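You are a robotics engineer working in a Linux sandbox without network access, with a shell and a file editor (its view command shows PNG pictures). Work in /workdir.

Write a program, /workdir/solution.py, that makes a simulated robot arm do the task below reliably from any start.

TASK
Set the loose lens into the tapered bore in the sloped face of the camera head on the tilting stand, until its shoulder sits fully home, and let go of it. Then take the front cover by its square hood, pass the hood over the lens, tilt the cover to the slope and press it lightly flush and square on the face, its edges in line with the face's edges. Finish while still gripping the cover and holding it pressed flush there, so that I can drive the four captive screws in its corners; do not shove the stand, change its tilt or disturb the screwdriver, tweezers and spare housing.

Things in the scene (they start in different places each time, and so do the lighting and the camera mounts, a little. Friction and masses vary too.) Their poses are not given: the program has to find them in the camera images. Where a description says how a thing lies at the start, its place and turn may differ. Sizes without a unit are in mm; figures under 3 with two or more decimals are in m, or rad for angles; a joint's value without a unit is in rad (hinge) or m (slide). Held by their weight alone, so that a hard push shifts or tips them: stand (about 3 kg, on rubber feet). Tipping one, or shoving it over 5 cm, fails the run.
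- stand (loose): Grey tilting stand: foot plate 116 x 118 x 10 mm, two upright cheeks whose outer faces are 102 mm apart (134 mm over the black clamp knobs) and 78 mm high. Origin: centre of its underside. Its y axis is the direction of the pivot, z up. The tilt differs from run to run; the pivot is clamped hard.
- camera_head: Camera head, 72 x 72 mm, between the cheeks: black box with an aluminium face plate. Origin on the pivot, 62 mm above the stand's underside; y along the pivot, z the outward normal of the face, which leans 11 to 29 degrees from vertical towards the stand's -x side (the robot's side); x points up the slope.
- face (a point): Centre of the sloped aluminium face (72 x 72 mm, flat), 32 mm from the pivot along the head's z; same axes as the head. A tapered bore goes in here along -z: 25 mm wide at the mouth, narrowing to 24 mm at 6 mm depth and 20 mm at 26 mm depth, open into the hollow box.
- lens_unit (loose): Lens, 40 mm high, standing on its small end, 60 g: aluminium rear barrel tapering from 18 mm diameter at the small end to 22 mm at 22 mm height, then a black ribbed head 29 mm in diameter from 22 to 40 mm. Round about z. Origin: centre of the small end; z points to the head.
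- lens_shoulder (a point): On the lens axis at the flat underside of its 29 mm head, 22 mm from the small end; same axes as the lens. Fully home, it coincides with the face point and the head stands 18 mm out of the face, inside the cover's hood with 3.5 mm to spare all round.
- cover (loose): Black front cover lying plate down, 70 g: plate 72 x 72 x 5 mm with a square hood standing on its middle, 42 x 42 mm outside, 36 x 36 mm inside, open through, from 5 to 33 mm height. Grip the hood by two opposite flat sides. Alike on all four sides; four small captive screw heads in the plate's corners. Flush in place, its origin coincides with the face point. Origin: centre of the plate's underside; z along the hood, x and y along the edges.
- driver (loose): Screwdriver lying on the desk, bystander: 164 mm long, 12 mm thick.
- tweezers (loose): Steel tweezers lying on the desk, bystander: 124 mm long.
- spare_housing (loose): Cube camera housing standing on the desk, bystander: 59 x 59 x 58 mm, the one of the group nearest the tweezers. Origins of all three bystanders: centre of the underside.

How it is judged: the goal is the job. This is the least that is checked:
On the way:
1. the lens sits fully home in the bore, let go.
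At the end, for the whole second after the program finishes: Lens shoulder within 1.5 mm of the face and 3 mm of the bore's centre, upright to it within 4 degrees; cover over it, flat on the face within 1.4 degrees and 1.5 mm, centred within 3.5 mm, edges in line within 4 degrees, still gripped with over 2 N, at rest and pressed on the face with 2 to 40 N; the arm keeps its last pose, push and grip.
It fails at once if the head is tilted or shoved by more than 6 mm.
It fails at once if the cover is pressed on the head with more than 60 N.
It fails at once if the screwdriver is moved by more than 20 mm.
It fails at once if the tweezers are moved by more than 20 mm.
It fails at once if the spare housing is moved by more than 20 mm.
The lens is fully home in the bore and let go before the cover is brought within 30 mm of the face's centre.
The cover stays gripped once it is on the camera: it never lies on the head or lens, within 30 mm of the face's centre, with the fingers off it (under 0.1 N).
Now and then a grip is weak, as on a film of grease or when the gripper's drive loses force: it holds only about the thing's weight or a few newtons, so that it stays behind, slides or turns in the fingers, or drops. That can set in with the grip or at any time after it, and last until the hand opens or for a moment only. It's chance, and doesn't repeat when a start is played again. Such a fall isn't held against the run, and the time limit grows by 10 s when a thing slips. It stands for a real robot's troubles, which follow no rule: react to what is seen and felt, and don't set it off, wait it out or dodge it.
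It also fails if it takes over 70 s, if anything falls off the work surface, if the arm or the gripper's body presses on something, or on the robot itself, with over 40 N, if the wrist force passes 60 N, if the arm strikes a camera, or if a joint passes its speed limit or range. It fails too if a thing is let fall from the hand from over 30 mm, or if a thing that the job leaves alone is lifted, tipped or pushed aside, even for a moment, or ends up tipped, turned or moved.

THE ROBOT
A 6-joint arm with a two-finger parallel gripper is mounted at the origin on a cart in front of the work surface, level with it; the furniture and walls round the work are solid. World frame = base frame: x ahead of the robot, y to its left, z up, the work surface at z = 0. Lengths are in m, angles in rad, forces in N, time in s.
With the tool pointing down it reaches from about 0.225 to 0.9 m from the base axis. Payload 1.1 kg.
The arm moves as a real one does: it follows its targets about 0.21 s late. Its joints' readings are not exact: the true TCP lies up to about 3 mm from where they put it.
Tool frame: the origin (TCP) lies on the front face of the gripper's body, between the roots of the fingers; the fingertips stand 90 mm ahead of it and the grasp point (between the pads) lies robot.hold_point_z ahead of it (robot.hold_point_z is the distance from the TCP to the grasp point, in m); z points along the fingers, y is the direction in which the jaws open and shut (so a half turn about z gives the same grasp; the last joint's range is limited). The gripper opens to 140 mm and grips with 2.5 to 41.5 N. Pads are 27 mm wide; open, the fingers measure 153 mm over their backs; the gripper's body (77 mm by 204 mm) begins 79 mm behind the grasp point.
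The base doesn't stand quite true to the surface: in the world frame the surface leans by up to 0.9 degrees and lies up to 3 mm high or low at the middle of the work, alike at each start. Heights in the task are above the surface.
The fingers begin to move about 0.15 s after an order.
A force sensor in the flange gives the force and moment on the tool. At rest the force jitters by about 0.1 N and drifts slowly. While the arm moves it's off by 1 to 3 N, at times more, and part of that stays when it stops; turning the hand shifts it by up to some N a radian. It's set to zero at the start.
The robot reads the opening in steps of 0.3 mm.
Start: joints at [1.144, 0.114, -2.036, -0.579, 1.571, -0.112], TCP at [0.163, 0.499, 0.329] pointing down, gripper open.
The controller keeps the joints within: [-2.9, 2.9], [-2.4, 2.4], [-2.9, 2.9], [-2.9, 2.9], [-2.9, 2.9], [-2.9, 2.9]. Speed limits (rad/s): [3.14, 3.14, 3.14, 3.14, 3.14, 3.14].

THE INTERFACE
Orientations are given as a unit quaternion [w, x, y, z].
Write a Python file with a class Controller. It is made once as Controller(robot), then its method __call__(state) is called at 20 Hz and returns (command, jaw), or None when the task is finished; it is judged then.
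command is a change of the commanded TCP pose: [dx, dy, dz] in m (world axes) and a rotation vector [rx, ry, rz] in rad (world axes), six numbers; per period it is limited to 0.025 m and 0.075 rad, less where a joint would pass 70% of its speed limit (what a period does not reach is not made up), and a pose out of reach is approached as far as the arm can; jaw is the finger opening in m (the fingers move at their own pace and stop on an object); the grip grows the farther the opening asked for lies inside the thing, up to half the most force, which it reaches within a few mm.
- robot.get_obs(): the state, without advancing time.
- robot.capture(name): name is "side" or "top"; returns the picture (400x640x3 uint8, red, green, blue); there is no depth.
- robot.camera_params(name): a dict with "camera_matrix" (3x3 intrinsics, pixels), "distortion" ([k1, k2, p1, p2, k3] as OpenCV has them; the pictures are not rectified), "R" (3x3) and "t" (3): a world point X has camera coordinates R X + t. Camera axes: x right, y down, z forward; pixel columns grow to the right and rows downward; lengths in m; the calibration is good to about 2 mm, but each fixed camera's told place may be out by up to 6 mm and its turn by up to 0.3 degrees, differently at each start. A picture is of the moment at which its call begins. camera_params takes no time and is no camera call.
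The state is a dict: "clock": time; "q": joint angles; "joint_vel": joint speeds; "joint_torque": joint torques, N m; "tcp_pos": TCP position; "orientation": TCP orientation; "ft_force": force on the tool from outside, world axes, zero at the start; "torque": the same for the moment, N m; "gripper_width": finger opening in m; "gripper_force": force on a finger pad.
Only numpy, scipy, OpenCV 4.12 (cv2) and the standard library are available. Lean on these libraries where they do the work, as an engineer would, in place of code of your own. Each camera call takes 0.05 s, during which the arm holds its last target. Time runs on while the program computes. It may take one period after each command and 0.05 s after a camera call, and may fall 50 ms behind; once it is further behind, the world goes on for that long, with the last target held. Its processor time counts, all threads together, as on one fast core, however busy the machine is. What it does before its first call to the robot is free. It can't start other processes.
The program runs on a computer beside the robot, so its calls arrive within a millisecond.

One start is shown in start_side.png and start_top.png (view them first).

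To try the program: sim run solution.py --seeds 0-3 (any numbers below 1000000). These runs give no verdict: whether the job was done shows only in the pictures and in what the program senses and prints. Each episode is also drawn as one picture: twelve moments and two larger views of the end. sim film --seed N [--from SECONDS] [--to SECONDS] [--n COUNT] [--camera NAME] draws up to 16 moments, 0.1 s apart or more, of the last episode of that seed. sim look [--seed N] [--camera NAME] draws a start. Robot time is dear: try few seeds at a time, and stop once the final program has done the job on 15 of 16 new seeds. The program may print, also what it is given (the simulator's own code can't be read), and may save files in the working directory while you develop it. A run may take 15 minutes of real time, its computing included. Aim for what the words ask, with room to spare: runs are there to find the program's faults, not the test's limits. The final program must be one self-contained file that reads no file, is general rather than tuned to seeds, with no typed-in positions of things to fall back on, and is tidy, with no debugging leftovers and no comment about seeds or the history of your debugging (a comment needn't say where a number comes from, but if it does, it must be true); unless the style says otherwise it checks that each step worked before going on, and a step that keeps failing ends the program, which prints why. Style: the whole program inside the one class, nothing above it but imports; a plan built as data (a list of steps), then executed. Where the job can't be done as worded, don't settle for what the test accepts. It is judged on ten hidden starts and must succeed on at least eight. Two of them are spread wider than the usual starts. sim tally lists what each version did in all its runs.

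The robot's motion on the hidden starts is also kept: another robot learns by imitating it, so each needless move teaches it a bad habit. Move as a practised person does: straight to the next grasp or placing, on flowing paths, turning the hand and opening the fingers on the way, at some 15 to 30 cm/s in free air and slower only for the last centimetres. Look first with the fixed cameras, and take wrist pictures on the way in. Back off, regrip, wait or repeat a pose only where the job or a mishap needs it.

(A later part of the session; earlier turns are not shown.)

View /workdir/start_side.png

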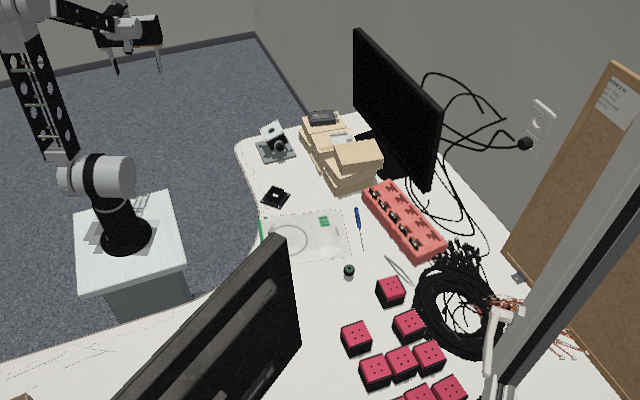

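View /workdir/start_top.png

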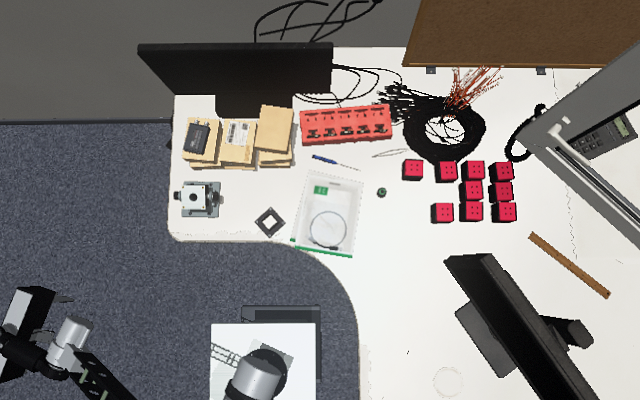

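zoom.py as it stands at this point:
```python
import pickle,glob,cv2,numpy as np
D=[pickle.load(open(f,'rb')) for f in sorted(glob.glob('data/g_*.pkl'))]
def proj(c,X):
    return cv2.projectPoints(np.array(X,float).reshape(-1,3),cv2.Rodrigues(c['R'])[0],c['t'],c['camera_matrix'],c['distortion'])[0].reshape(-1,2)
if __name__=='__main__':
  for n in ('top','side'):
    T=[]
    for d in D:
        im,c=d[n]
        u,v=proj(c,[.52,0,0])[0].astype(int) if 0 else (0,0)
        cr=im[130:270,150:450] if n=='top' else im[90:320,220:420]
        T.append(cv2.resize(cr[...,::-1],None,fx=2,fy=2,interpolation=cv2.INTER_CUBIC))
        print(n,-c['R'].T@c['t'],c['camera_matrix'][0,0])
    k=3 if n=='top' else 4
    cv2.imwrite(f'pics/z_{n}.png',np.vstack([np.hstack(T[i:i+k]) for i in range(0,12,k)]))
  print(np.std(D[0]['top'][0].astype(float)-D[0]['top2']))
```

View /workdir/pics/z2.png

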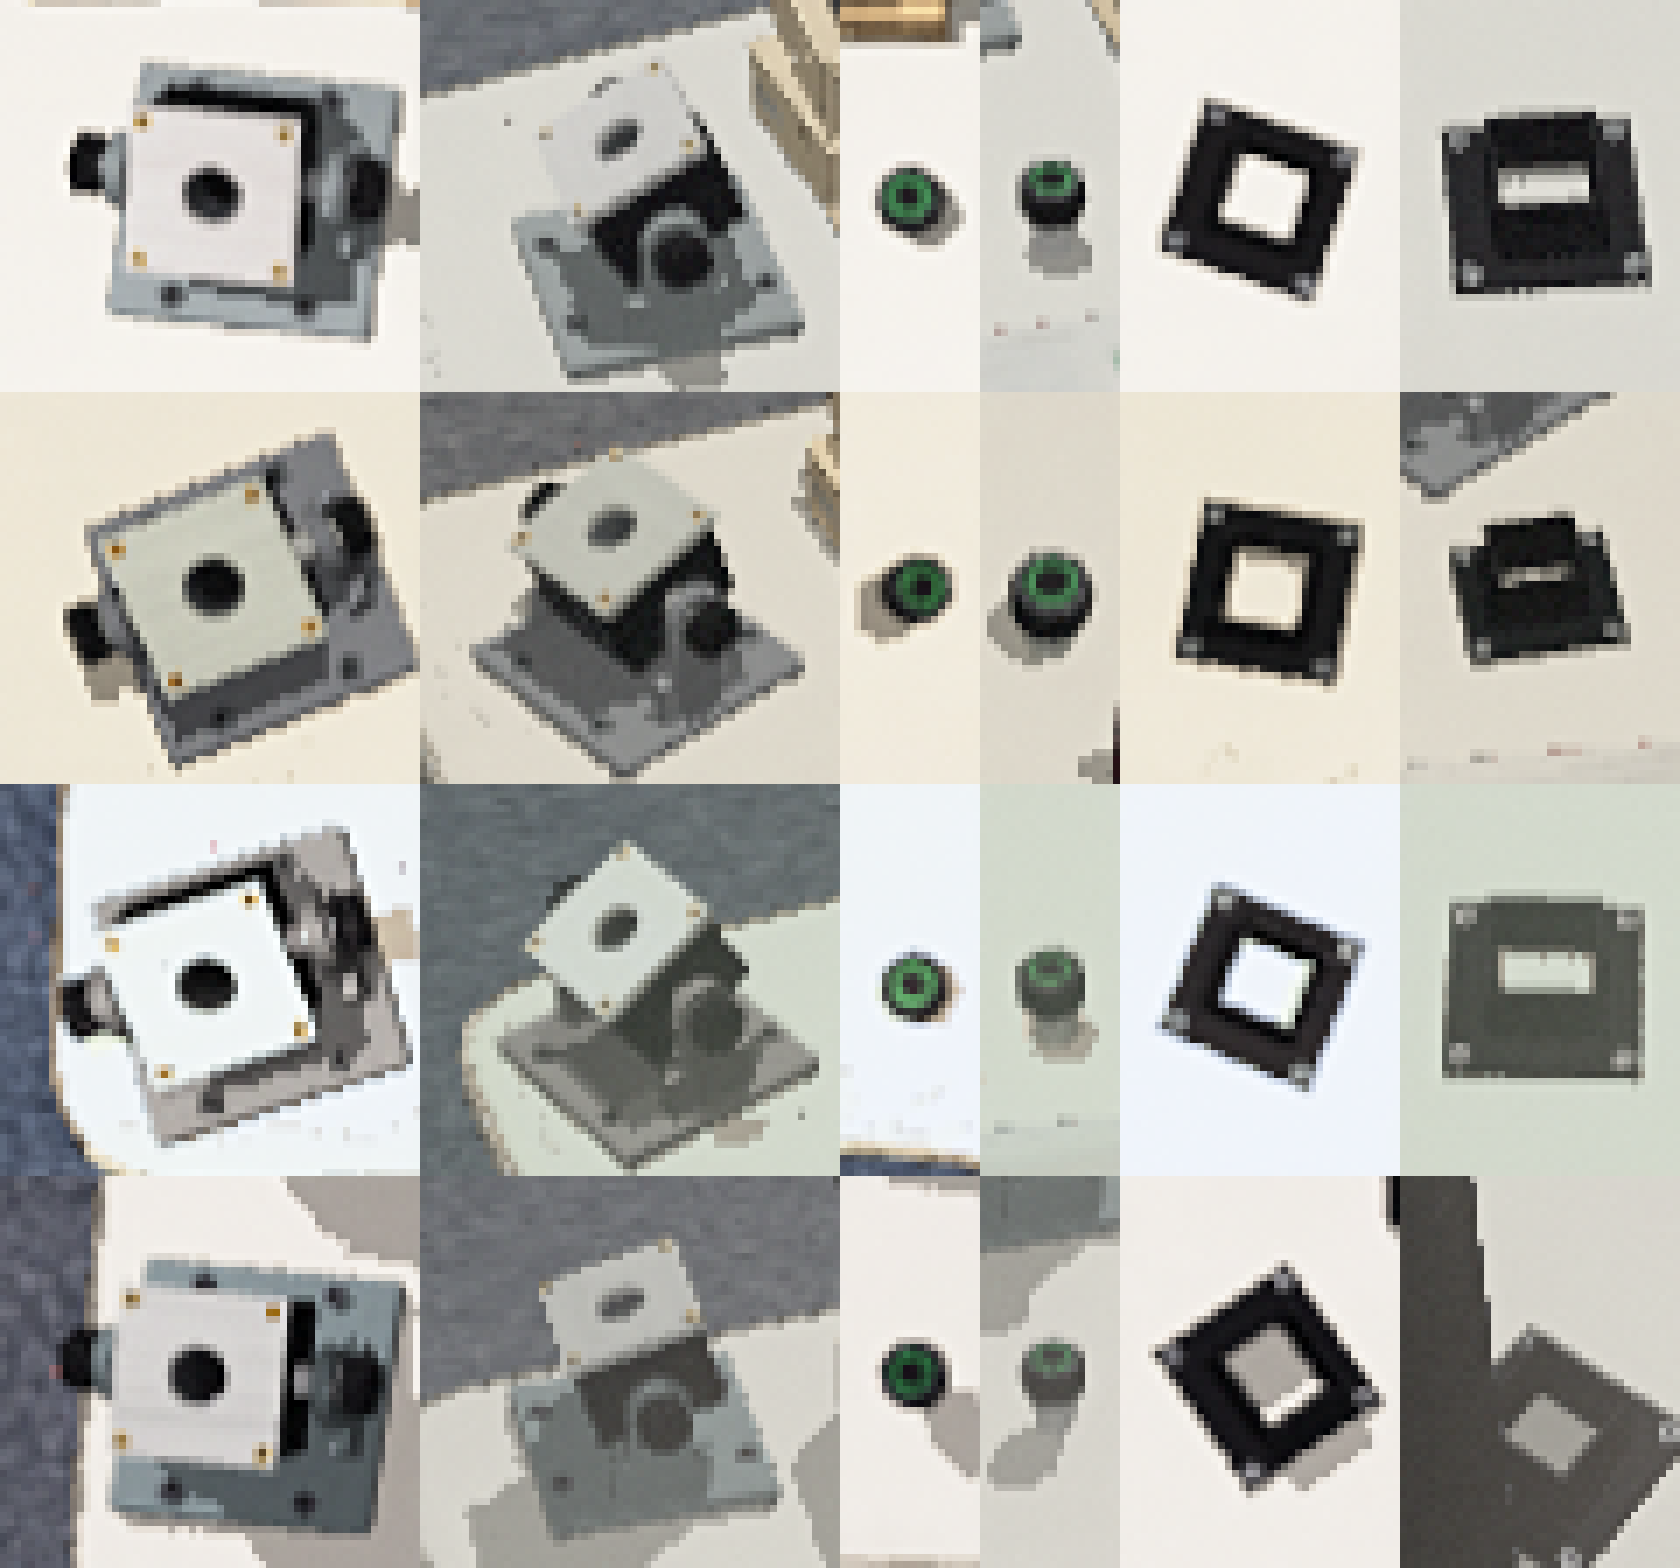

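```bash
cd /workdir; cat > tri.py <<'E'
from zoom import *
def ray(c,uv):
    x=cv2.undistortPoints(np.array(uv,float).reshape(1,1,2),c['camera_matrix'],c['distortion']).ravel()
    d=c['R'].T@np.r_[x,1]; return -c['R'].T@c['t'],d/np.linalg.norm(d)
def tri(obs):
    A=0;b=0
    for c,uv in obs:
        o,d=ray(c,uv);M=np.eye(3)-np.outer(d,d);A=A+M;b=b+M@o
    return np.linalg.solve(A,b)
if __name__=='__main__':
  d=D[0]
  for nm,a,b in [('bore',(155,142),(116,94)),('lens',(288,130),(178,187)),('cover',(502,180),(225,383))]:
    print(nm,tri([(d['top'][1],np.array(a)/2+(150,130)),(d['side'][1],np.array(b)/2+(220,90))]))
  cv2.imwrite('pics/a.png',np.hstack([cv2.resize(d['top'][0][80:200,170:320,::-1],None,fx=6,fy=6,interpolation=2),cv2.resize(d['side'][0][90:210,270:420,::-1],None,fx=6,fy=6,interpolation=2)]))
E
python3 tri.py
cat > explore.py <<'E'
import numpy as np, pickle, time
from scipy.spatial.transform import Rotation as Ro
class Controller:
    def __init__(s, robot):
        s.r=robot; s.g=s.run(); s.F=[]; s.L=[]
    def __call__(s, st):
        s.st=st
        return next(s.g,None)
    def go(s,p,yaw,tilt,jaw):
        R=Ro.from_euler('y',-tilt,degrees=True)*Ro.from_euler('z',yaw,degrees=True)*Ro.from_euler('x',np.pi)
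        p=np.array(p)-R.apply([0,0,.09])
        dp=p-s.p; dr=(R*s.R.inv()).as_rotvec()
        n=int(max(np.linalg.norm(dp)/.2,np.linalg.norm(dr)/.7,.6)*20)
        u=np.linspace(0,1,n+1);u=np.diff(3*u*u-2*u**3)
        for k in list(u)+[0]*12:
            s.p=s.p+k*dp; s.L.append((s.st,s.p))
            yield np.r_[dp,dr]*k,jaw
        s.R=R
        s.F.append((s.r.get_obs(),s.r.capture('top'),s.r.capture('side')))
        print(s.st['clock'],(s.st['tcp_pos']-p).round(4),s.st['q'].round(2),s.st['ft_force'].round(2),s.st['torque'].round(3),s.st['gripper_width'])
    def run(s):
        s.p=s.st['tcp_pos'];s.R=Ro.from_quat(s.st['orientation'],scalar_first=True)
        s.F.append((s.r.get_obs(),s.r.capture('top'),s.r.capture('side')))
        for a in [((.48,.22,.16),90,20,.03),((.5,.04,.12),90,0,.07),((.5,-.15,.05),90,0,.07),((.48,-.32,.06),90,0,.07),((.48,-.32,.06),45,0,.07),((.48,-.32,.06),0,0,.07),((.5,-.2,.06),120,0,.1)]:
            yield from s.go(*a)
        pickle.dump((s.F,s.L,{n:s.r.camera_params(n) for n in('top','side')}),open('data/e_%d.pkl'%time.time_ns(),'wb'))
E
sim run explore.py --seeds 0
cat > z3.py <<'E'
from tri import *
F,L,C=pickle.load(open(sorted(glob.glob('data/e_*'))[0],'rb'))
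if __name__=='__main__':
  for k,n in ((1,'top'),(2,'side')):
    T=[]
    for f in F:
        u,v=proj(C[n],f[0]['tcp_pos'])[0]
        T.append(cv2.resize(cv2.getRectSubPix(f[k],(120,130),(round(u)+.5,round(v)+.5))[...,::-1],None,fx=4,fy=4,interpolation=2))
    cv2.imwrite(f'pics/h_{n}.png',np.vstack([np.hstack(T[:4]),np.hstack(T[4:])]))
E
python3 z3.py
```

View /workdir/pics/h_top.png

View /workdir/pics/h_side.png

View /workdir/pics/a.png

```text
bore [0.52865432 0.12545297 0.09123182]
lens [ 0.55672721 -0.06702106  0.04060703]
cover [ 0.48541312 -0.39883867  0.00377747]
seed 0: ran (16.25 s)
  peaks (forces smoothed over 0.04 s; joint_speed as a share of its limit): {'wrist_N': 0.88, 'joint_speed': 0.32}
  printed:
    2.7 [-0.      0.0007  0.0013] [ 0.37  0.29 -2.35 -1.4   1.45 -1.22] [-2.47  0.47 -0.83] [-0.006  0.351  0.025] 0.03003
    4.35 [0.0001 0.0009 0.0011] [-0.04  0.29 -2.24 -0.96  1.57 -1.61] [-2.71  0.38 -0.18] [ 0.025  0.094 -0.001] 0.069888
    6.05 [0.0003 0.001  0.0013] [-0.4   0.49 -2.22 -1.14  1.57 -1.97] [-2.85  0.42 -0.04] [ 0.017  0.105 -0.004] 0.069888
    7.6 [0.0004 0.001  0.0011] [-0.69  0.54 -2.06 -1.03  1.57 -2.26] [-2.42  0.29 -0.32] [0.019 0.072 0.006] 0.069888
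    9.4 [0.0005 0.0003 0.0013] [-0.69  0.54 -2.06 -1.03  1.57 -1.48] [ 3.41 -1.54  0.03] [-0.063 -0.119 -0.009] 0.069888
    11.2 [0.0001 0.0003 0.0011] [-0.69  0.54 -2.06 -1.04  1.57 -0.69] [ 6.61 -6.77 -0.31] [-0.25  -0.235 -0.071] 0.069888
    14.85 [0.0002 0.0004 0.0011] [-0.49  0.49 -2.17 -1.09  1.57 -2.58] [-6.89 -2.17 -0.21] [-0.075  0.241  0.007] 0.099918
seed 0 drawn, picture: /workdir/pics/film_13_0.png
1 run
```

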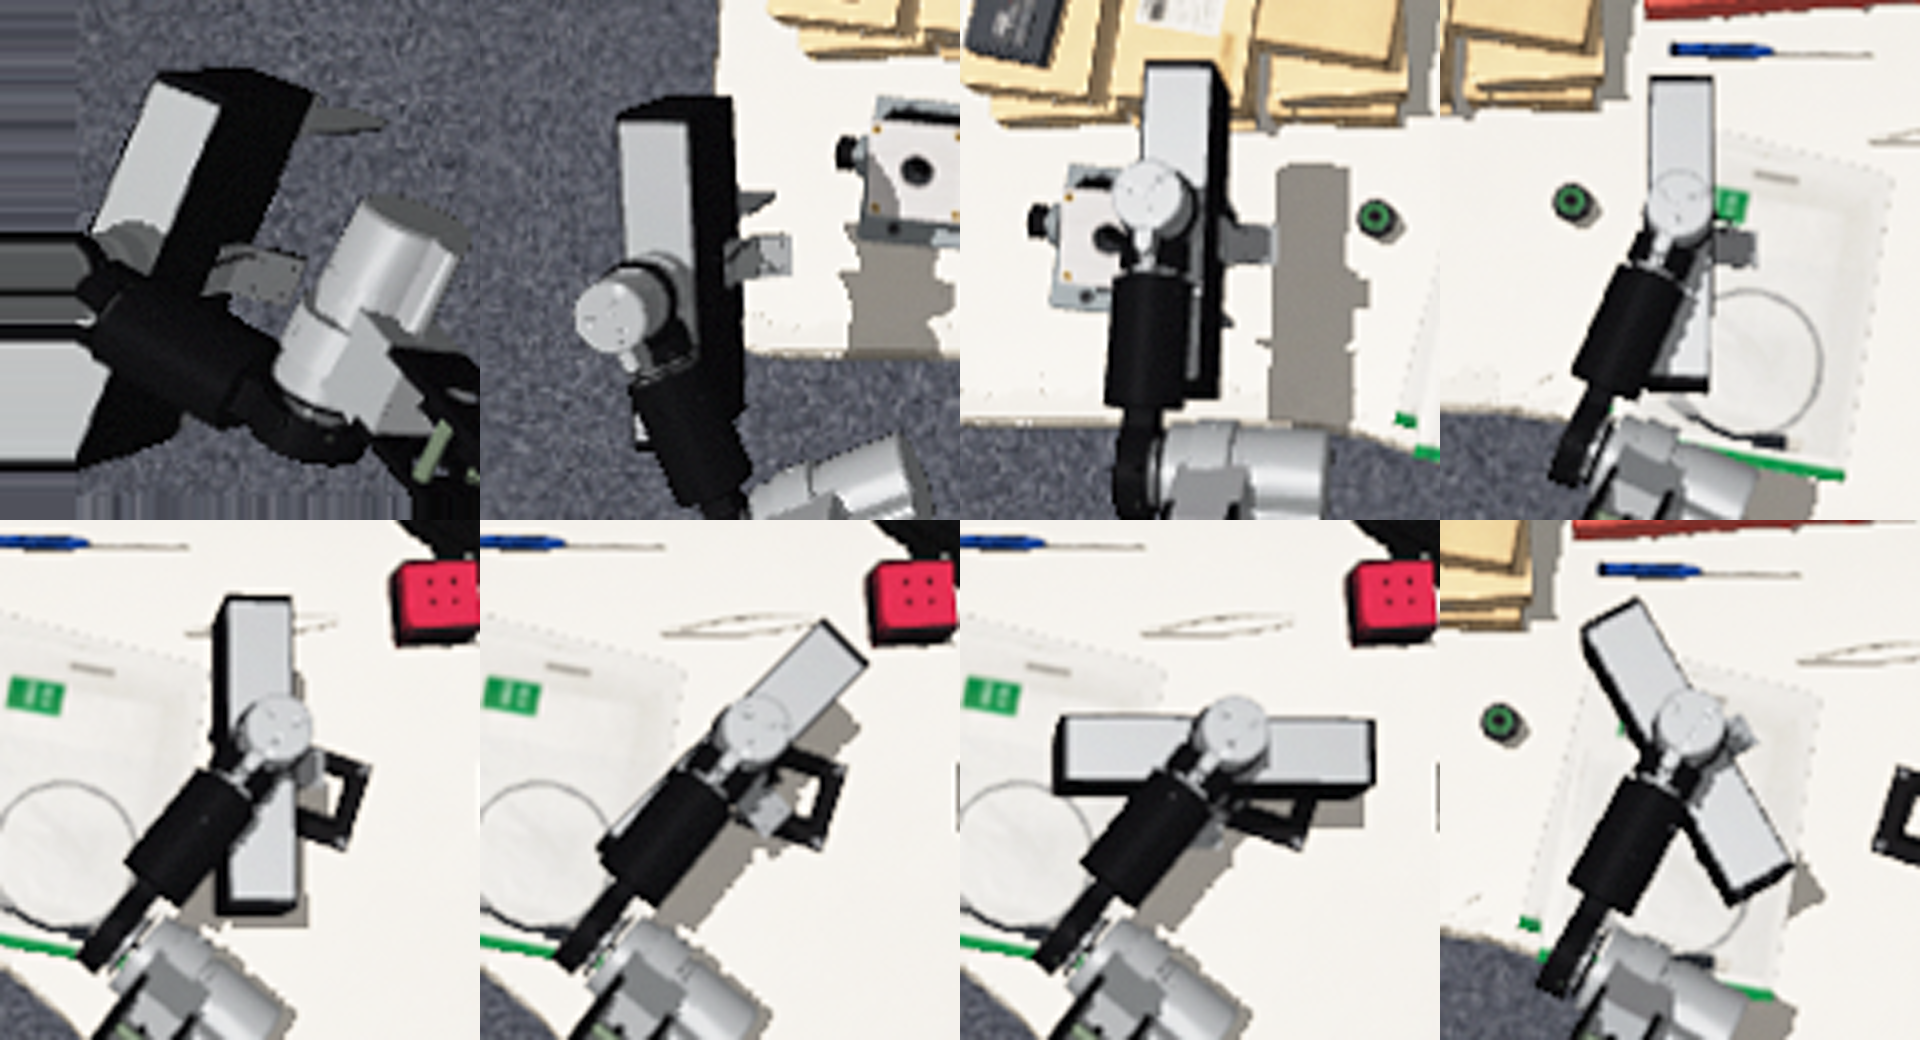

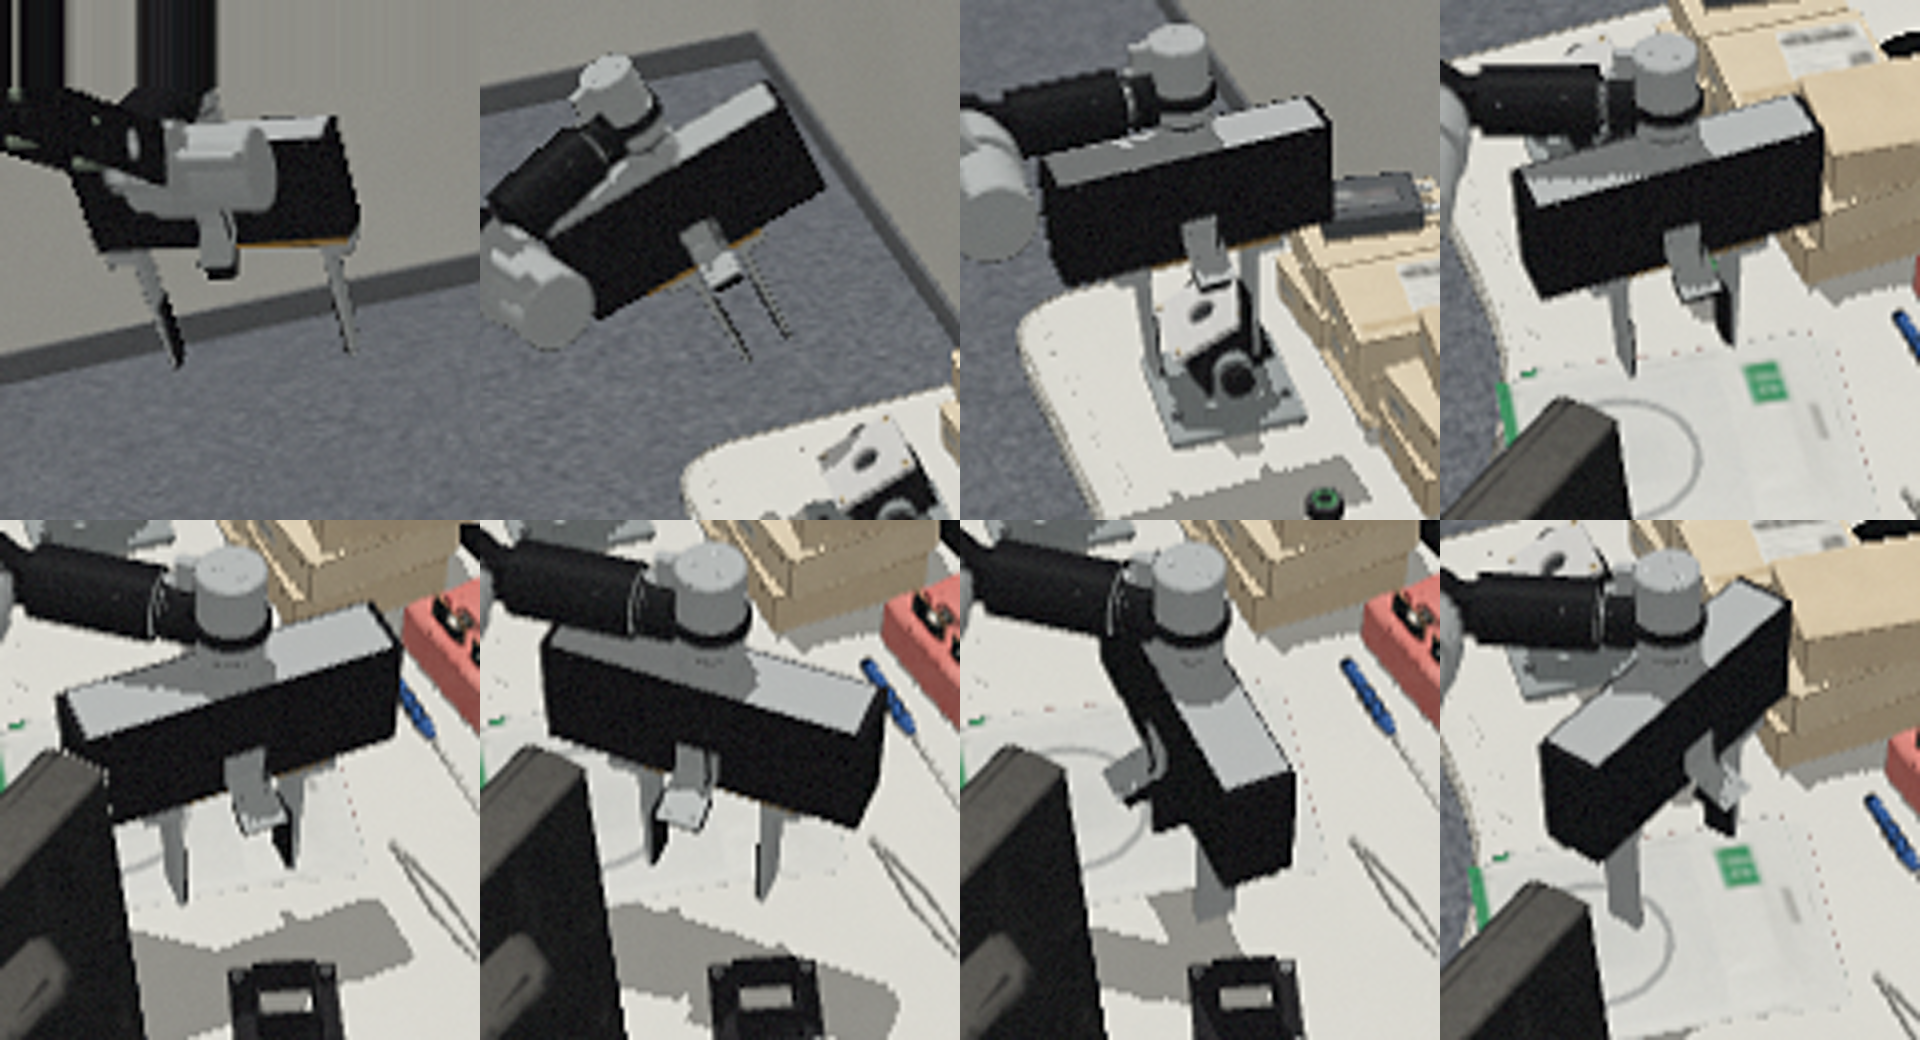

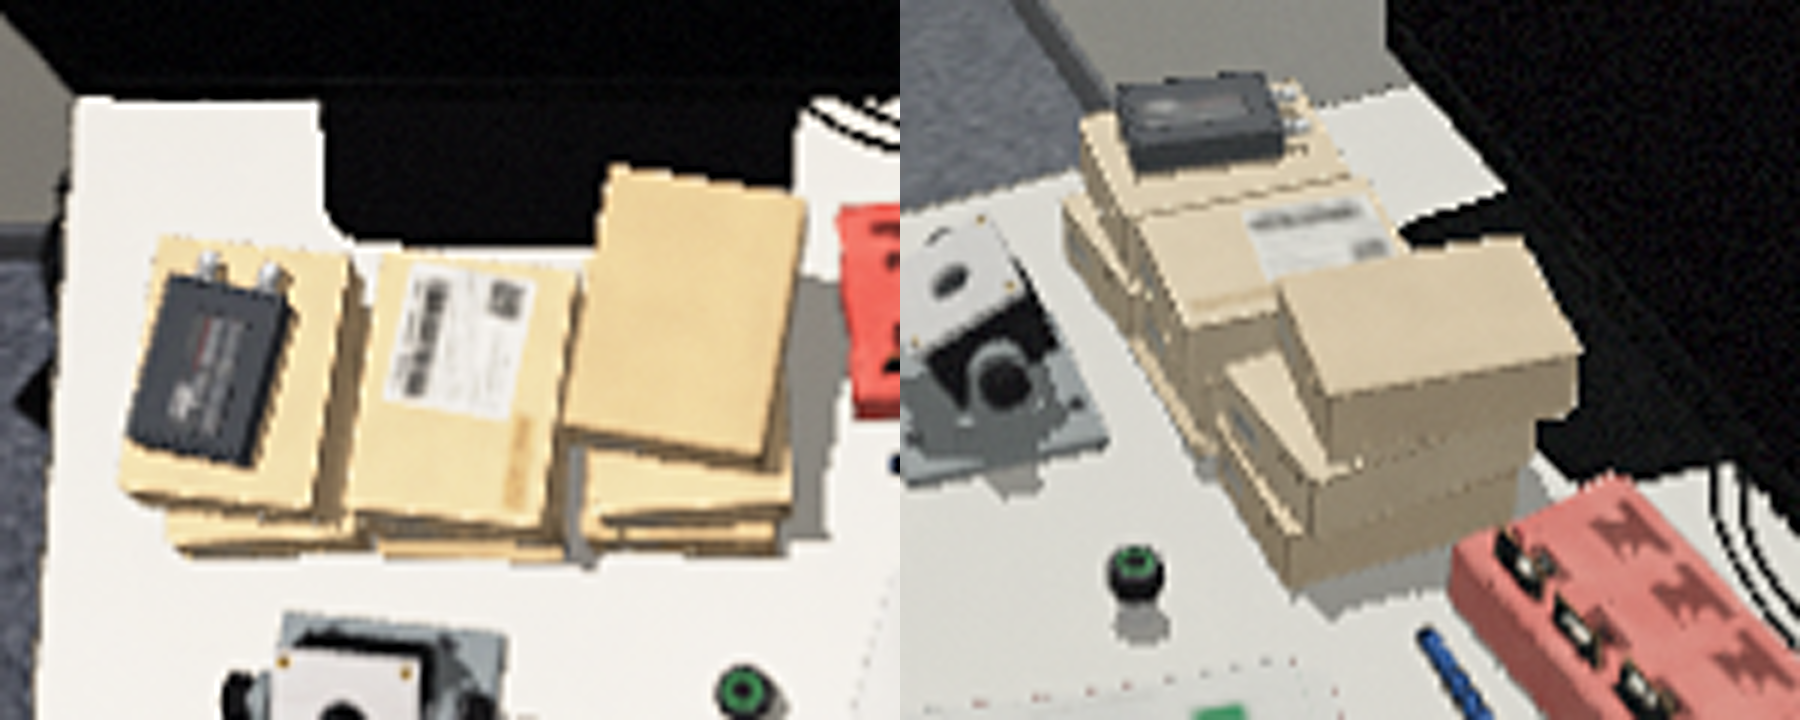

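```bash
cd /workdir; cat > m1.py <<'E'
from z3 import *
from scipy.spatial.transform import Rotation as Ro
d=D[0]
for a,b in [((762,457),(1328,397)),((568,427),(1280,283)),((790,502),(1313,483)),((543,527),(1188,328)),((250,455),(1128,143)),((780,543),(1292,545))]:
    print(tri([(d['top'][1],(np.array(a)+.5)/6-.5+(170,80)),(d['side'][1],(np.array(b)-(900,0)+.5)/6-.5+(270,90))]).round(3))
def px(i,n,p):
    u,v=proj(C[n],F[i][0]['tcp_pos'])[0]
    return (np.array(p)-(480*(i%4),520*(i//4))+.5)/4-.5+(round(u)+.5-59.5,round(v)+.5-64.5)
for i,a,b in [(4,(290,602),(392,645)),(4,(230,602),(368,608)),(4,(294,899),(86,738)),(5,(864,663),(868,735)),(5,(820,624),(880,688)),(6,(1368,720),(1288,770)),(6,(1367,780),(1238,788)),(7,(1636,600),(1783,601)),(7,(1586,631),(1740,582)),(7,(1786,860),(1590,766)),(7,(1735,891),(1547,741))]:
    X=tri([(C['top'],px(i,'top',a)),(C['side'],px(i,'side',b))]);s=F[i][0]
    print((Ro.from_quat(s['orientation'],scalar_first=True).inv().apply(X-s['tcp_pos'])*1000).round(1))
for s,p in L[50:125]: print(round(s['clock'],2),(p*1e3).round(1),((s['tcp_pos']-p)*1e3).round(1),s['ft_force'].round(2),s['torque'].round(3),round(s['gripper_width'],4))
E
python3 m1.py
```

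View /workdir/pics/film_13_0.png

```text
[ 0.657 -0.079  0.126]
[0.673 0.016 0.124]
[ 0.645 -0.09   0.083]
[0.628 0.031 0.099]
[0.657 0.174 0.117]
[ 0.636 -0.083  0.037]
[ -21.3   96.3 -100.4]
[ 16.9  98.3 -96.1]
[ -19.   -95.9 -100. ]
[-17.8 101.7 -96.6]
[ 19.2  98.2 -98.5]
[ 19.   97.5 -99.7]
[-15.5  96.9 -98. ]
[-19.9  99.3 -98.9]
[ 17.2  99.4 -96.4]
[-17.5 -96.  -99.3]
[ 19.3 -95.4 -98. ]
2.6 [449.2 220.  244.6] [-0.1  0.8  1.4] [-2.63  0.3  -0.55] [-0.002  0.348  0.015] 0.03
2.65 [449.2 220.  244.6] [-0.1  0.7  1.3] [-2.23  0.28 -0.8 ] [-0.011  0.341  0.01 ] 0.03
2.7 [449.6 218.6 244.3] [-0.4  2.1  1.5] [-2.47  0.47 -0.83] [-0.006  0.351  0.025] 0.03
2.85 [450.8 214.4 243.5] [-1.5  6.1  2.2] [-2.79  0.02 -0.72] [-0.009  0.348 -0.003] 0.03
2.9 [452.6 208.  242.3] [-3.2 12.5  3.5] [-2.31  0.12 -0.63] [0.002 0.34  0.002] 0.03
2.95 [455.  199.4 240.6] [-5.4 20.6  5.1] [-2.53  0.73 -0.34] [0.021 0.348 0.019] 0.03
3.0 [457.9 189.2 238.6] [-7.8 29.5  6.6] [-2.92  0.   -0.26] [0.048 0.357 0.034] 0.0347
3.05 [461.2 177.5 236.4] [-10.2  38.2   7.8] [-2.33  0.52 -0.12] [0.074 0.333 0.019] 0.0434
3.1 [464.8 164.7 234. ] [-12.4  46.2   9.1] [-2.24  1.9   0.05] [0.052 0.335 0.037] 0.0535
3.15 [468.6 151.1 231.3] [-14.4  53.2  10.4] [-2.46  1.13 -0.9 ] [0.053 0.331 0.029] 0.0633
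3.2 [472.6 137.1 228.6] [-16.   59.   11.5] [-3.35  0.44 -0.39] [0.042 0.334 0.024] 0.0677
3.25 [476.6 122.9 225.9] [-17.2  63.4  12.3] [-2.59  0.53  0.27] [0.051 0.307 0.015] 0.0691
3.3 [480.6 108.9 223.2] [-17.8  66.5  13. ] [-2.7   0.36 -0.91] [0.038 0.282 0.016] 0.0696
3.35 [484.4  95.3 220.6] [-18.1  68.   13.3] [-3.12 -0.74  0.15] [0.012 0.275 0.018] 0.0699
3.4 [488.   82.5 218.2] [-17.9  67.9  13.3] [-3.55  0.06  0.38] [0.039 0.27  0.016] 0.0699
3.45 [491.3  70.8 215.9] [-17.3  66.3  13.1] [-3.13  0.57  0.91] [0.033 0.243 0.002] 0.0699
3.5 [494.2  60.6 214. ] [-16.3  63.1  12.5] [-1.75  1.03 -1.28] [ 0.029  0.194 -0.006] 0.0699
3.55 [496.6  52.  212.3] [-14.9  58.3  11.9] [-2.25 -0.65 -1.27] [0.006 0.196 0.004] 0.0699
3.6 [498.4  45.6 211.1] [-13.1  51.9  11.2] [-3.56 -0.02 -1.59] [-0.029  0.183  0.001] 0.0699
3.65 [499.6  41.4 210.3] [-10.8  43.9   9.9] [-3.34  0.23 -0.73] [ 0.003  0.157 -0.011] 0.0699
3.7 [500.  40. 210.] [-8.2 34.3  8.2] [-2.52 -0.56  0.04] [-0.029  0.136 -0.008] 0.0699
3.75 [500.  40. 210.] [-5.6 24.6  6.4] [-2.54 -0.11 -0.92] [-0.034  0.115  0.006] 0.0699
3.8 [500.  40. 210.] [-3.6 16.6  4.9] [-2.22 -0.77  0.2 ] [-0.044  0.116  0.014] 0.0699
3.85 [500.  40. 210.] [-2.  10.6  3.7] [-2.28 -0.64  0.13] [-0.058  0.116  0.013] 0.0699
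3.9 [500.  40. 210.] [-1.1  6.5  2.9] [-2.37 -0.63 -0.85] [-0.041  0.103 -0.012] 0.0699
3.95 [500.  40. 210.] [-0.6  4.1  2.3] [-2.91  0.32 -0.35] [-0.029  0.117  0.011] 0.0699
4.0 [500.  40. 210.] [-0.3  2.7  1.9] [-3.45  0.77 -0.19] [0.02  0.107 0.007] 0.0699
4.05 [500.  40. 210.] [-0.2  1.9  1.6] [-2.85  0.59 -0.28] [0.02  0.111 0.002] 0.0699
4.1 [500.  40. 210.] [-0.1  1.6  1.4] [-2.9   0.41 -0.1 ] [0.02  0.095 0.005] 0.0699
4.15 [500.  40. 210.] [-0.1  1.3  1.3] [-3.02  0.89  0.04] [0.017 0.083 0.007] 0.0699
4.2 [500.  40. 210.] [-0.   1.2  1.3] [-2.78  0.77  0.13] [ 0.022  0.089 -0.002] 0.0699
4.25 [500.  40. 210.] [0.  1.1 1.2] [-2.54  0.71  0.09] [ 0.023  0.09  -0.003] 0.0699
4.3 [500.  40. 210.] [0.  1.  1.2] [-2.55  0.66 -0.02] [0.032 0.079 0.   ] 0.0699
4.35 [500.   38.6 209.5] [0.1 2.3 1.7] [-2.71  0.38 -0.18] [ 0.025  0.094 -0.001] 0.0699
4.5 [500.   34.7 208. ] [0.1 6.  3.1] [-2.5   0.56 -0.13] [ 0.01   0.1   -0.001] 0.0699
4.55 [500.   28.5 205.7] [ 0.2 12.1  5.3] [-2.59  0.91 -0.02] [0.035 0.097 0.002] 0.0699
4.6 [500.   20.2 202.7] [ 0.2 19.8  8.2] [-2.59  1.07 -0.03] [0.037 0.097 0.003] 0.0699
4.65 [500.   10.3 199.1] [ 0.4 28.3 11.5] [-2.87  1.   -0.47] [ 0.051  0.126 -0.002] 0.0699
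4.7 [500.   -1.  194.9] [ 0.9 36.8 15.1] [-3.03  0.82  0.7 ] [ 0.061  0.09  -0.005] 0.0699
4.75 [500.  -13.5 190.3] [ 1.2 44.7 18.2] [-2.94  0.08  0.73] [0.061 0.08  0.014] 0.0699
4.8 [500.  -26.9 185.4] [ 1.2 51.7 20.7] [-3.09  0.89 -0.29] [ 0.054  0.103 -0.003] 0.0699
4.85 [500.  -40.8 180.2] [ 1.1 57.5 22.7] [-2.67 -0.03 -0.39] [0.042 0.109 0.003] 0.0699
4.9 [500. -55. 175.] [ 1.1 62.2 24.3] [-2.38  0.33  0.34] [0.044 0.103 0.001] 0.0699
4.95 [500.  -69.2 169.8] [ 1.2 65.7 25.5] [-2.26  0.88  0.01] [0.045 0.085 0.01 ] 0.0699
5.0 [500.  -83.1 164.6] [ 1.3 67.7 26.2] [-2.26  0.12  0.05] [0.036 0.109 0.003] 0.0699
5.05 [500.  -96.5 159.7] [ 1.4 68.4 26.4] [-3.    0.18 -0.34] [0.029 0.096 0.003] 0.0699
5.1 [ 500.  -109.   155.1] [ 1.5 67.6 26.1] [-4.03  0.71 -1.03] [0.034 0.093 0.002] 0.0699
5.15 [ 500.  -120.3  150.9] [ 1.2 65.5 25. ] [-4.93 -0.19 -0.98] [0.009 0.121 0.014] 0.0699
5.2 [ 500.  -130.2  147.3] [ 0.6 62.1 23.3] [-2.81 -0.67 -1.34] [-0.003  0.104 -0.004] 0.0699
5.25 [ 500.  -138.5  144.3] [ 0.4 57.1 21.2] [-3.14 -2.02  0.33] [-0.013  0.101  0.015] 0.0699
5.3 [ 500.  -144.7  142. ] [ 0.3 50.6 18.7] [-1.85 -0.11 -0.95] [0.002 0.078 0.012] 0.0699
5.35 [ 500.  -148.6  140.5] [ 0.2 42.7 15.7] [-2.48  0.12  1.07] [-0.025  0.092  0.   ] 0.0699
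5.4 [ 500. -150.  140.] [ 0.  33.3 12.2] [-3.53  0.49 -1.64] [-0.039  0.076 -0.   ] 0.0699
5.45 [ 500. -150.  140.] [-0.2 23.9  8.7] [-3.22 -0.1   0.2 ] [-0.045  0.093  0.005] 0.0699
5.5 [ 500. -150.  140.] [-0.4 16.3  5.8] [-3.54 -0.84 -0.61] [-0.048  0.102 -0.004] 0.0699
5.55 [ 500. -150.  140.] [-0.4 10.6  3.7] [-2.78  0.14  0.76] [-0.035  0.102  0.004] 0.0699
5.6 [ 500. -150.  140.] [-0.4  6.7  2.5] [-3.28 -0.1  -0.07] [-0.02   0.118  0.003] 0.0699
5.65 [ 500. -150.  140.] [-0.3  4.4  1.9] [-3.36  0.12  0.15] [-0.022  0.094  0.018] 0.0699
5.7 [ 500. -150.  140.] [-0.1  3.   1.6] [-2.98 -0.02 -0.22] [-0.031  0.099  0.005] 0.0699
5.75 [ 500. -150.  140.] [0.  2.2 1.6] [-2.49  0.01 -0.03] [-0.001  0.09   0.008] 0.0699
5.8 [ 500. -150.  140.] [0.2 1.8 1.6] [-2.8   0.52 -0.25] [0.011 0.104 0.001] 0.0699
5.85 [ 500. -150.  140.] [0.2 1.5 1.6] [-2.75  0.52 -0.28] [0.018 0.097 0.005] 0.0699
5.9 [ 500. -150.  140.] [0.3 1.3 1.5] [-2.73  0.38  0.01] [0.014 0.095 0.   ] 0.0699
5.95 [ 500. -150.  140.] [0.3 1.2 1.5] [-2.45  0.35 -0.21] [0.006 0.096 0.008] 0.0699
6.0 [ 500. -150.  140.] [0.3 1.1 1.4] [-2.28  0.61  0.08] [ 0.013  0.091 -0.013] 0.0699
6.05 [ 499.8 -151.7  140.1] [0.5 2.7 1.2] [-2.85  0.42 -0.04] [ 0.017  0.105 -0.004] 0.0699
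6.2 [ 499.2 -156.5  140.4] [1.  7.2 0.8] [-2.6   0.71 -0.14] [0.025 0.08  0.001] 0.0699
6.25 [ 498.4 -164.   140.8] [ 1.9 14.6  0.3] [-2.83  0.76 -0.27] [ 0.023  0.079 -0.001] 0.0699
6.3 [ 497.2 -173.8  141.4] [ 3.  23.8 -0.2] [-3.06  0.82 -0.26] [ 0.051  0.092 -0.007] 0.0699
6.35 [ 495.8 -185.5  142.1] [ 4.2 33.6 -0.7] [-2.76  1.2   0.28] [ 0.062  0.095 -0.002] 0.0699
6.4 [ 494.3 -198.6  142.9] [ 5.5 43.3 -1.1] [-2.94  0.96 -0.44] [0.075 0.091 0.008] 0.0699
6.45 [ 492.6 -212.7  143.7] [ 6.6 52.  -1.7] [-2.91  1.61 -0.34] [ 0.086  0.094 -0.006] 0.0699
6.5 [ 490.9 -227.5  144.6] [ 7.5 59.2 -2.2] [-3.84  0.86 -0.55] [0.064 0.104 0.008] 0.0699
6.55 [ 489.1 -242.5  145.4] [ 8.2 64.8 -2.6] [-3.99  0.16 -0.46] [0.057 0.101 0.012] 0.0699
6.6 [ 487.4 -257.3  146.3] [ 8.8 68.5 -2.8] [-3.12  0.05 -0.34] [0.03  0.085 0.006] 0.0699
```

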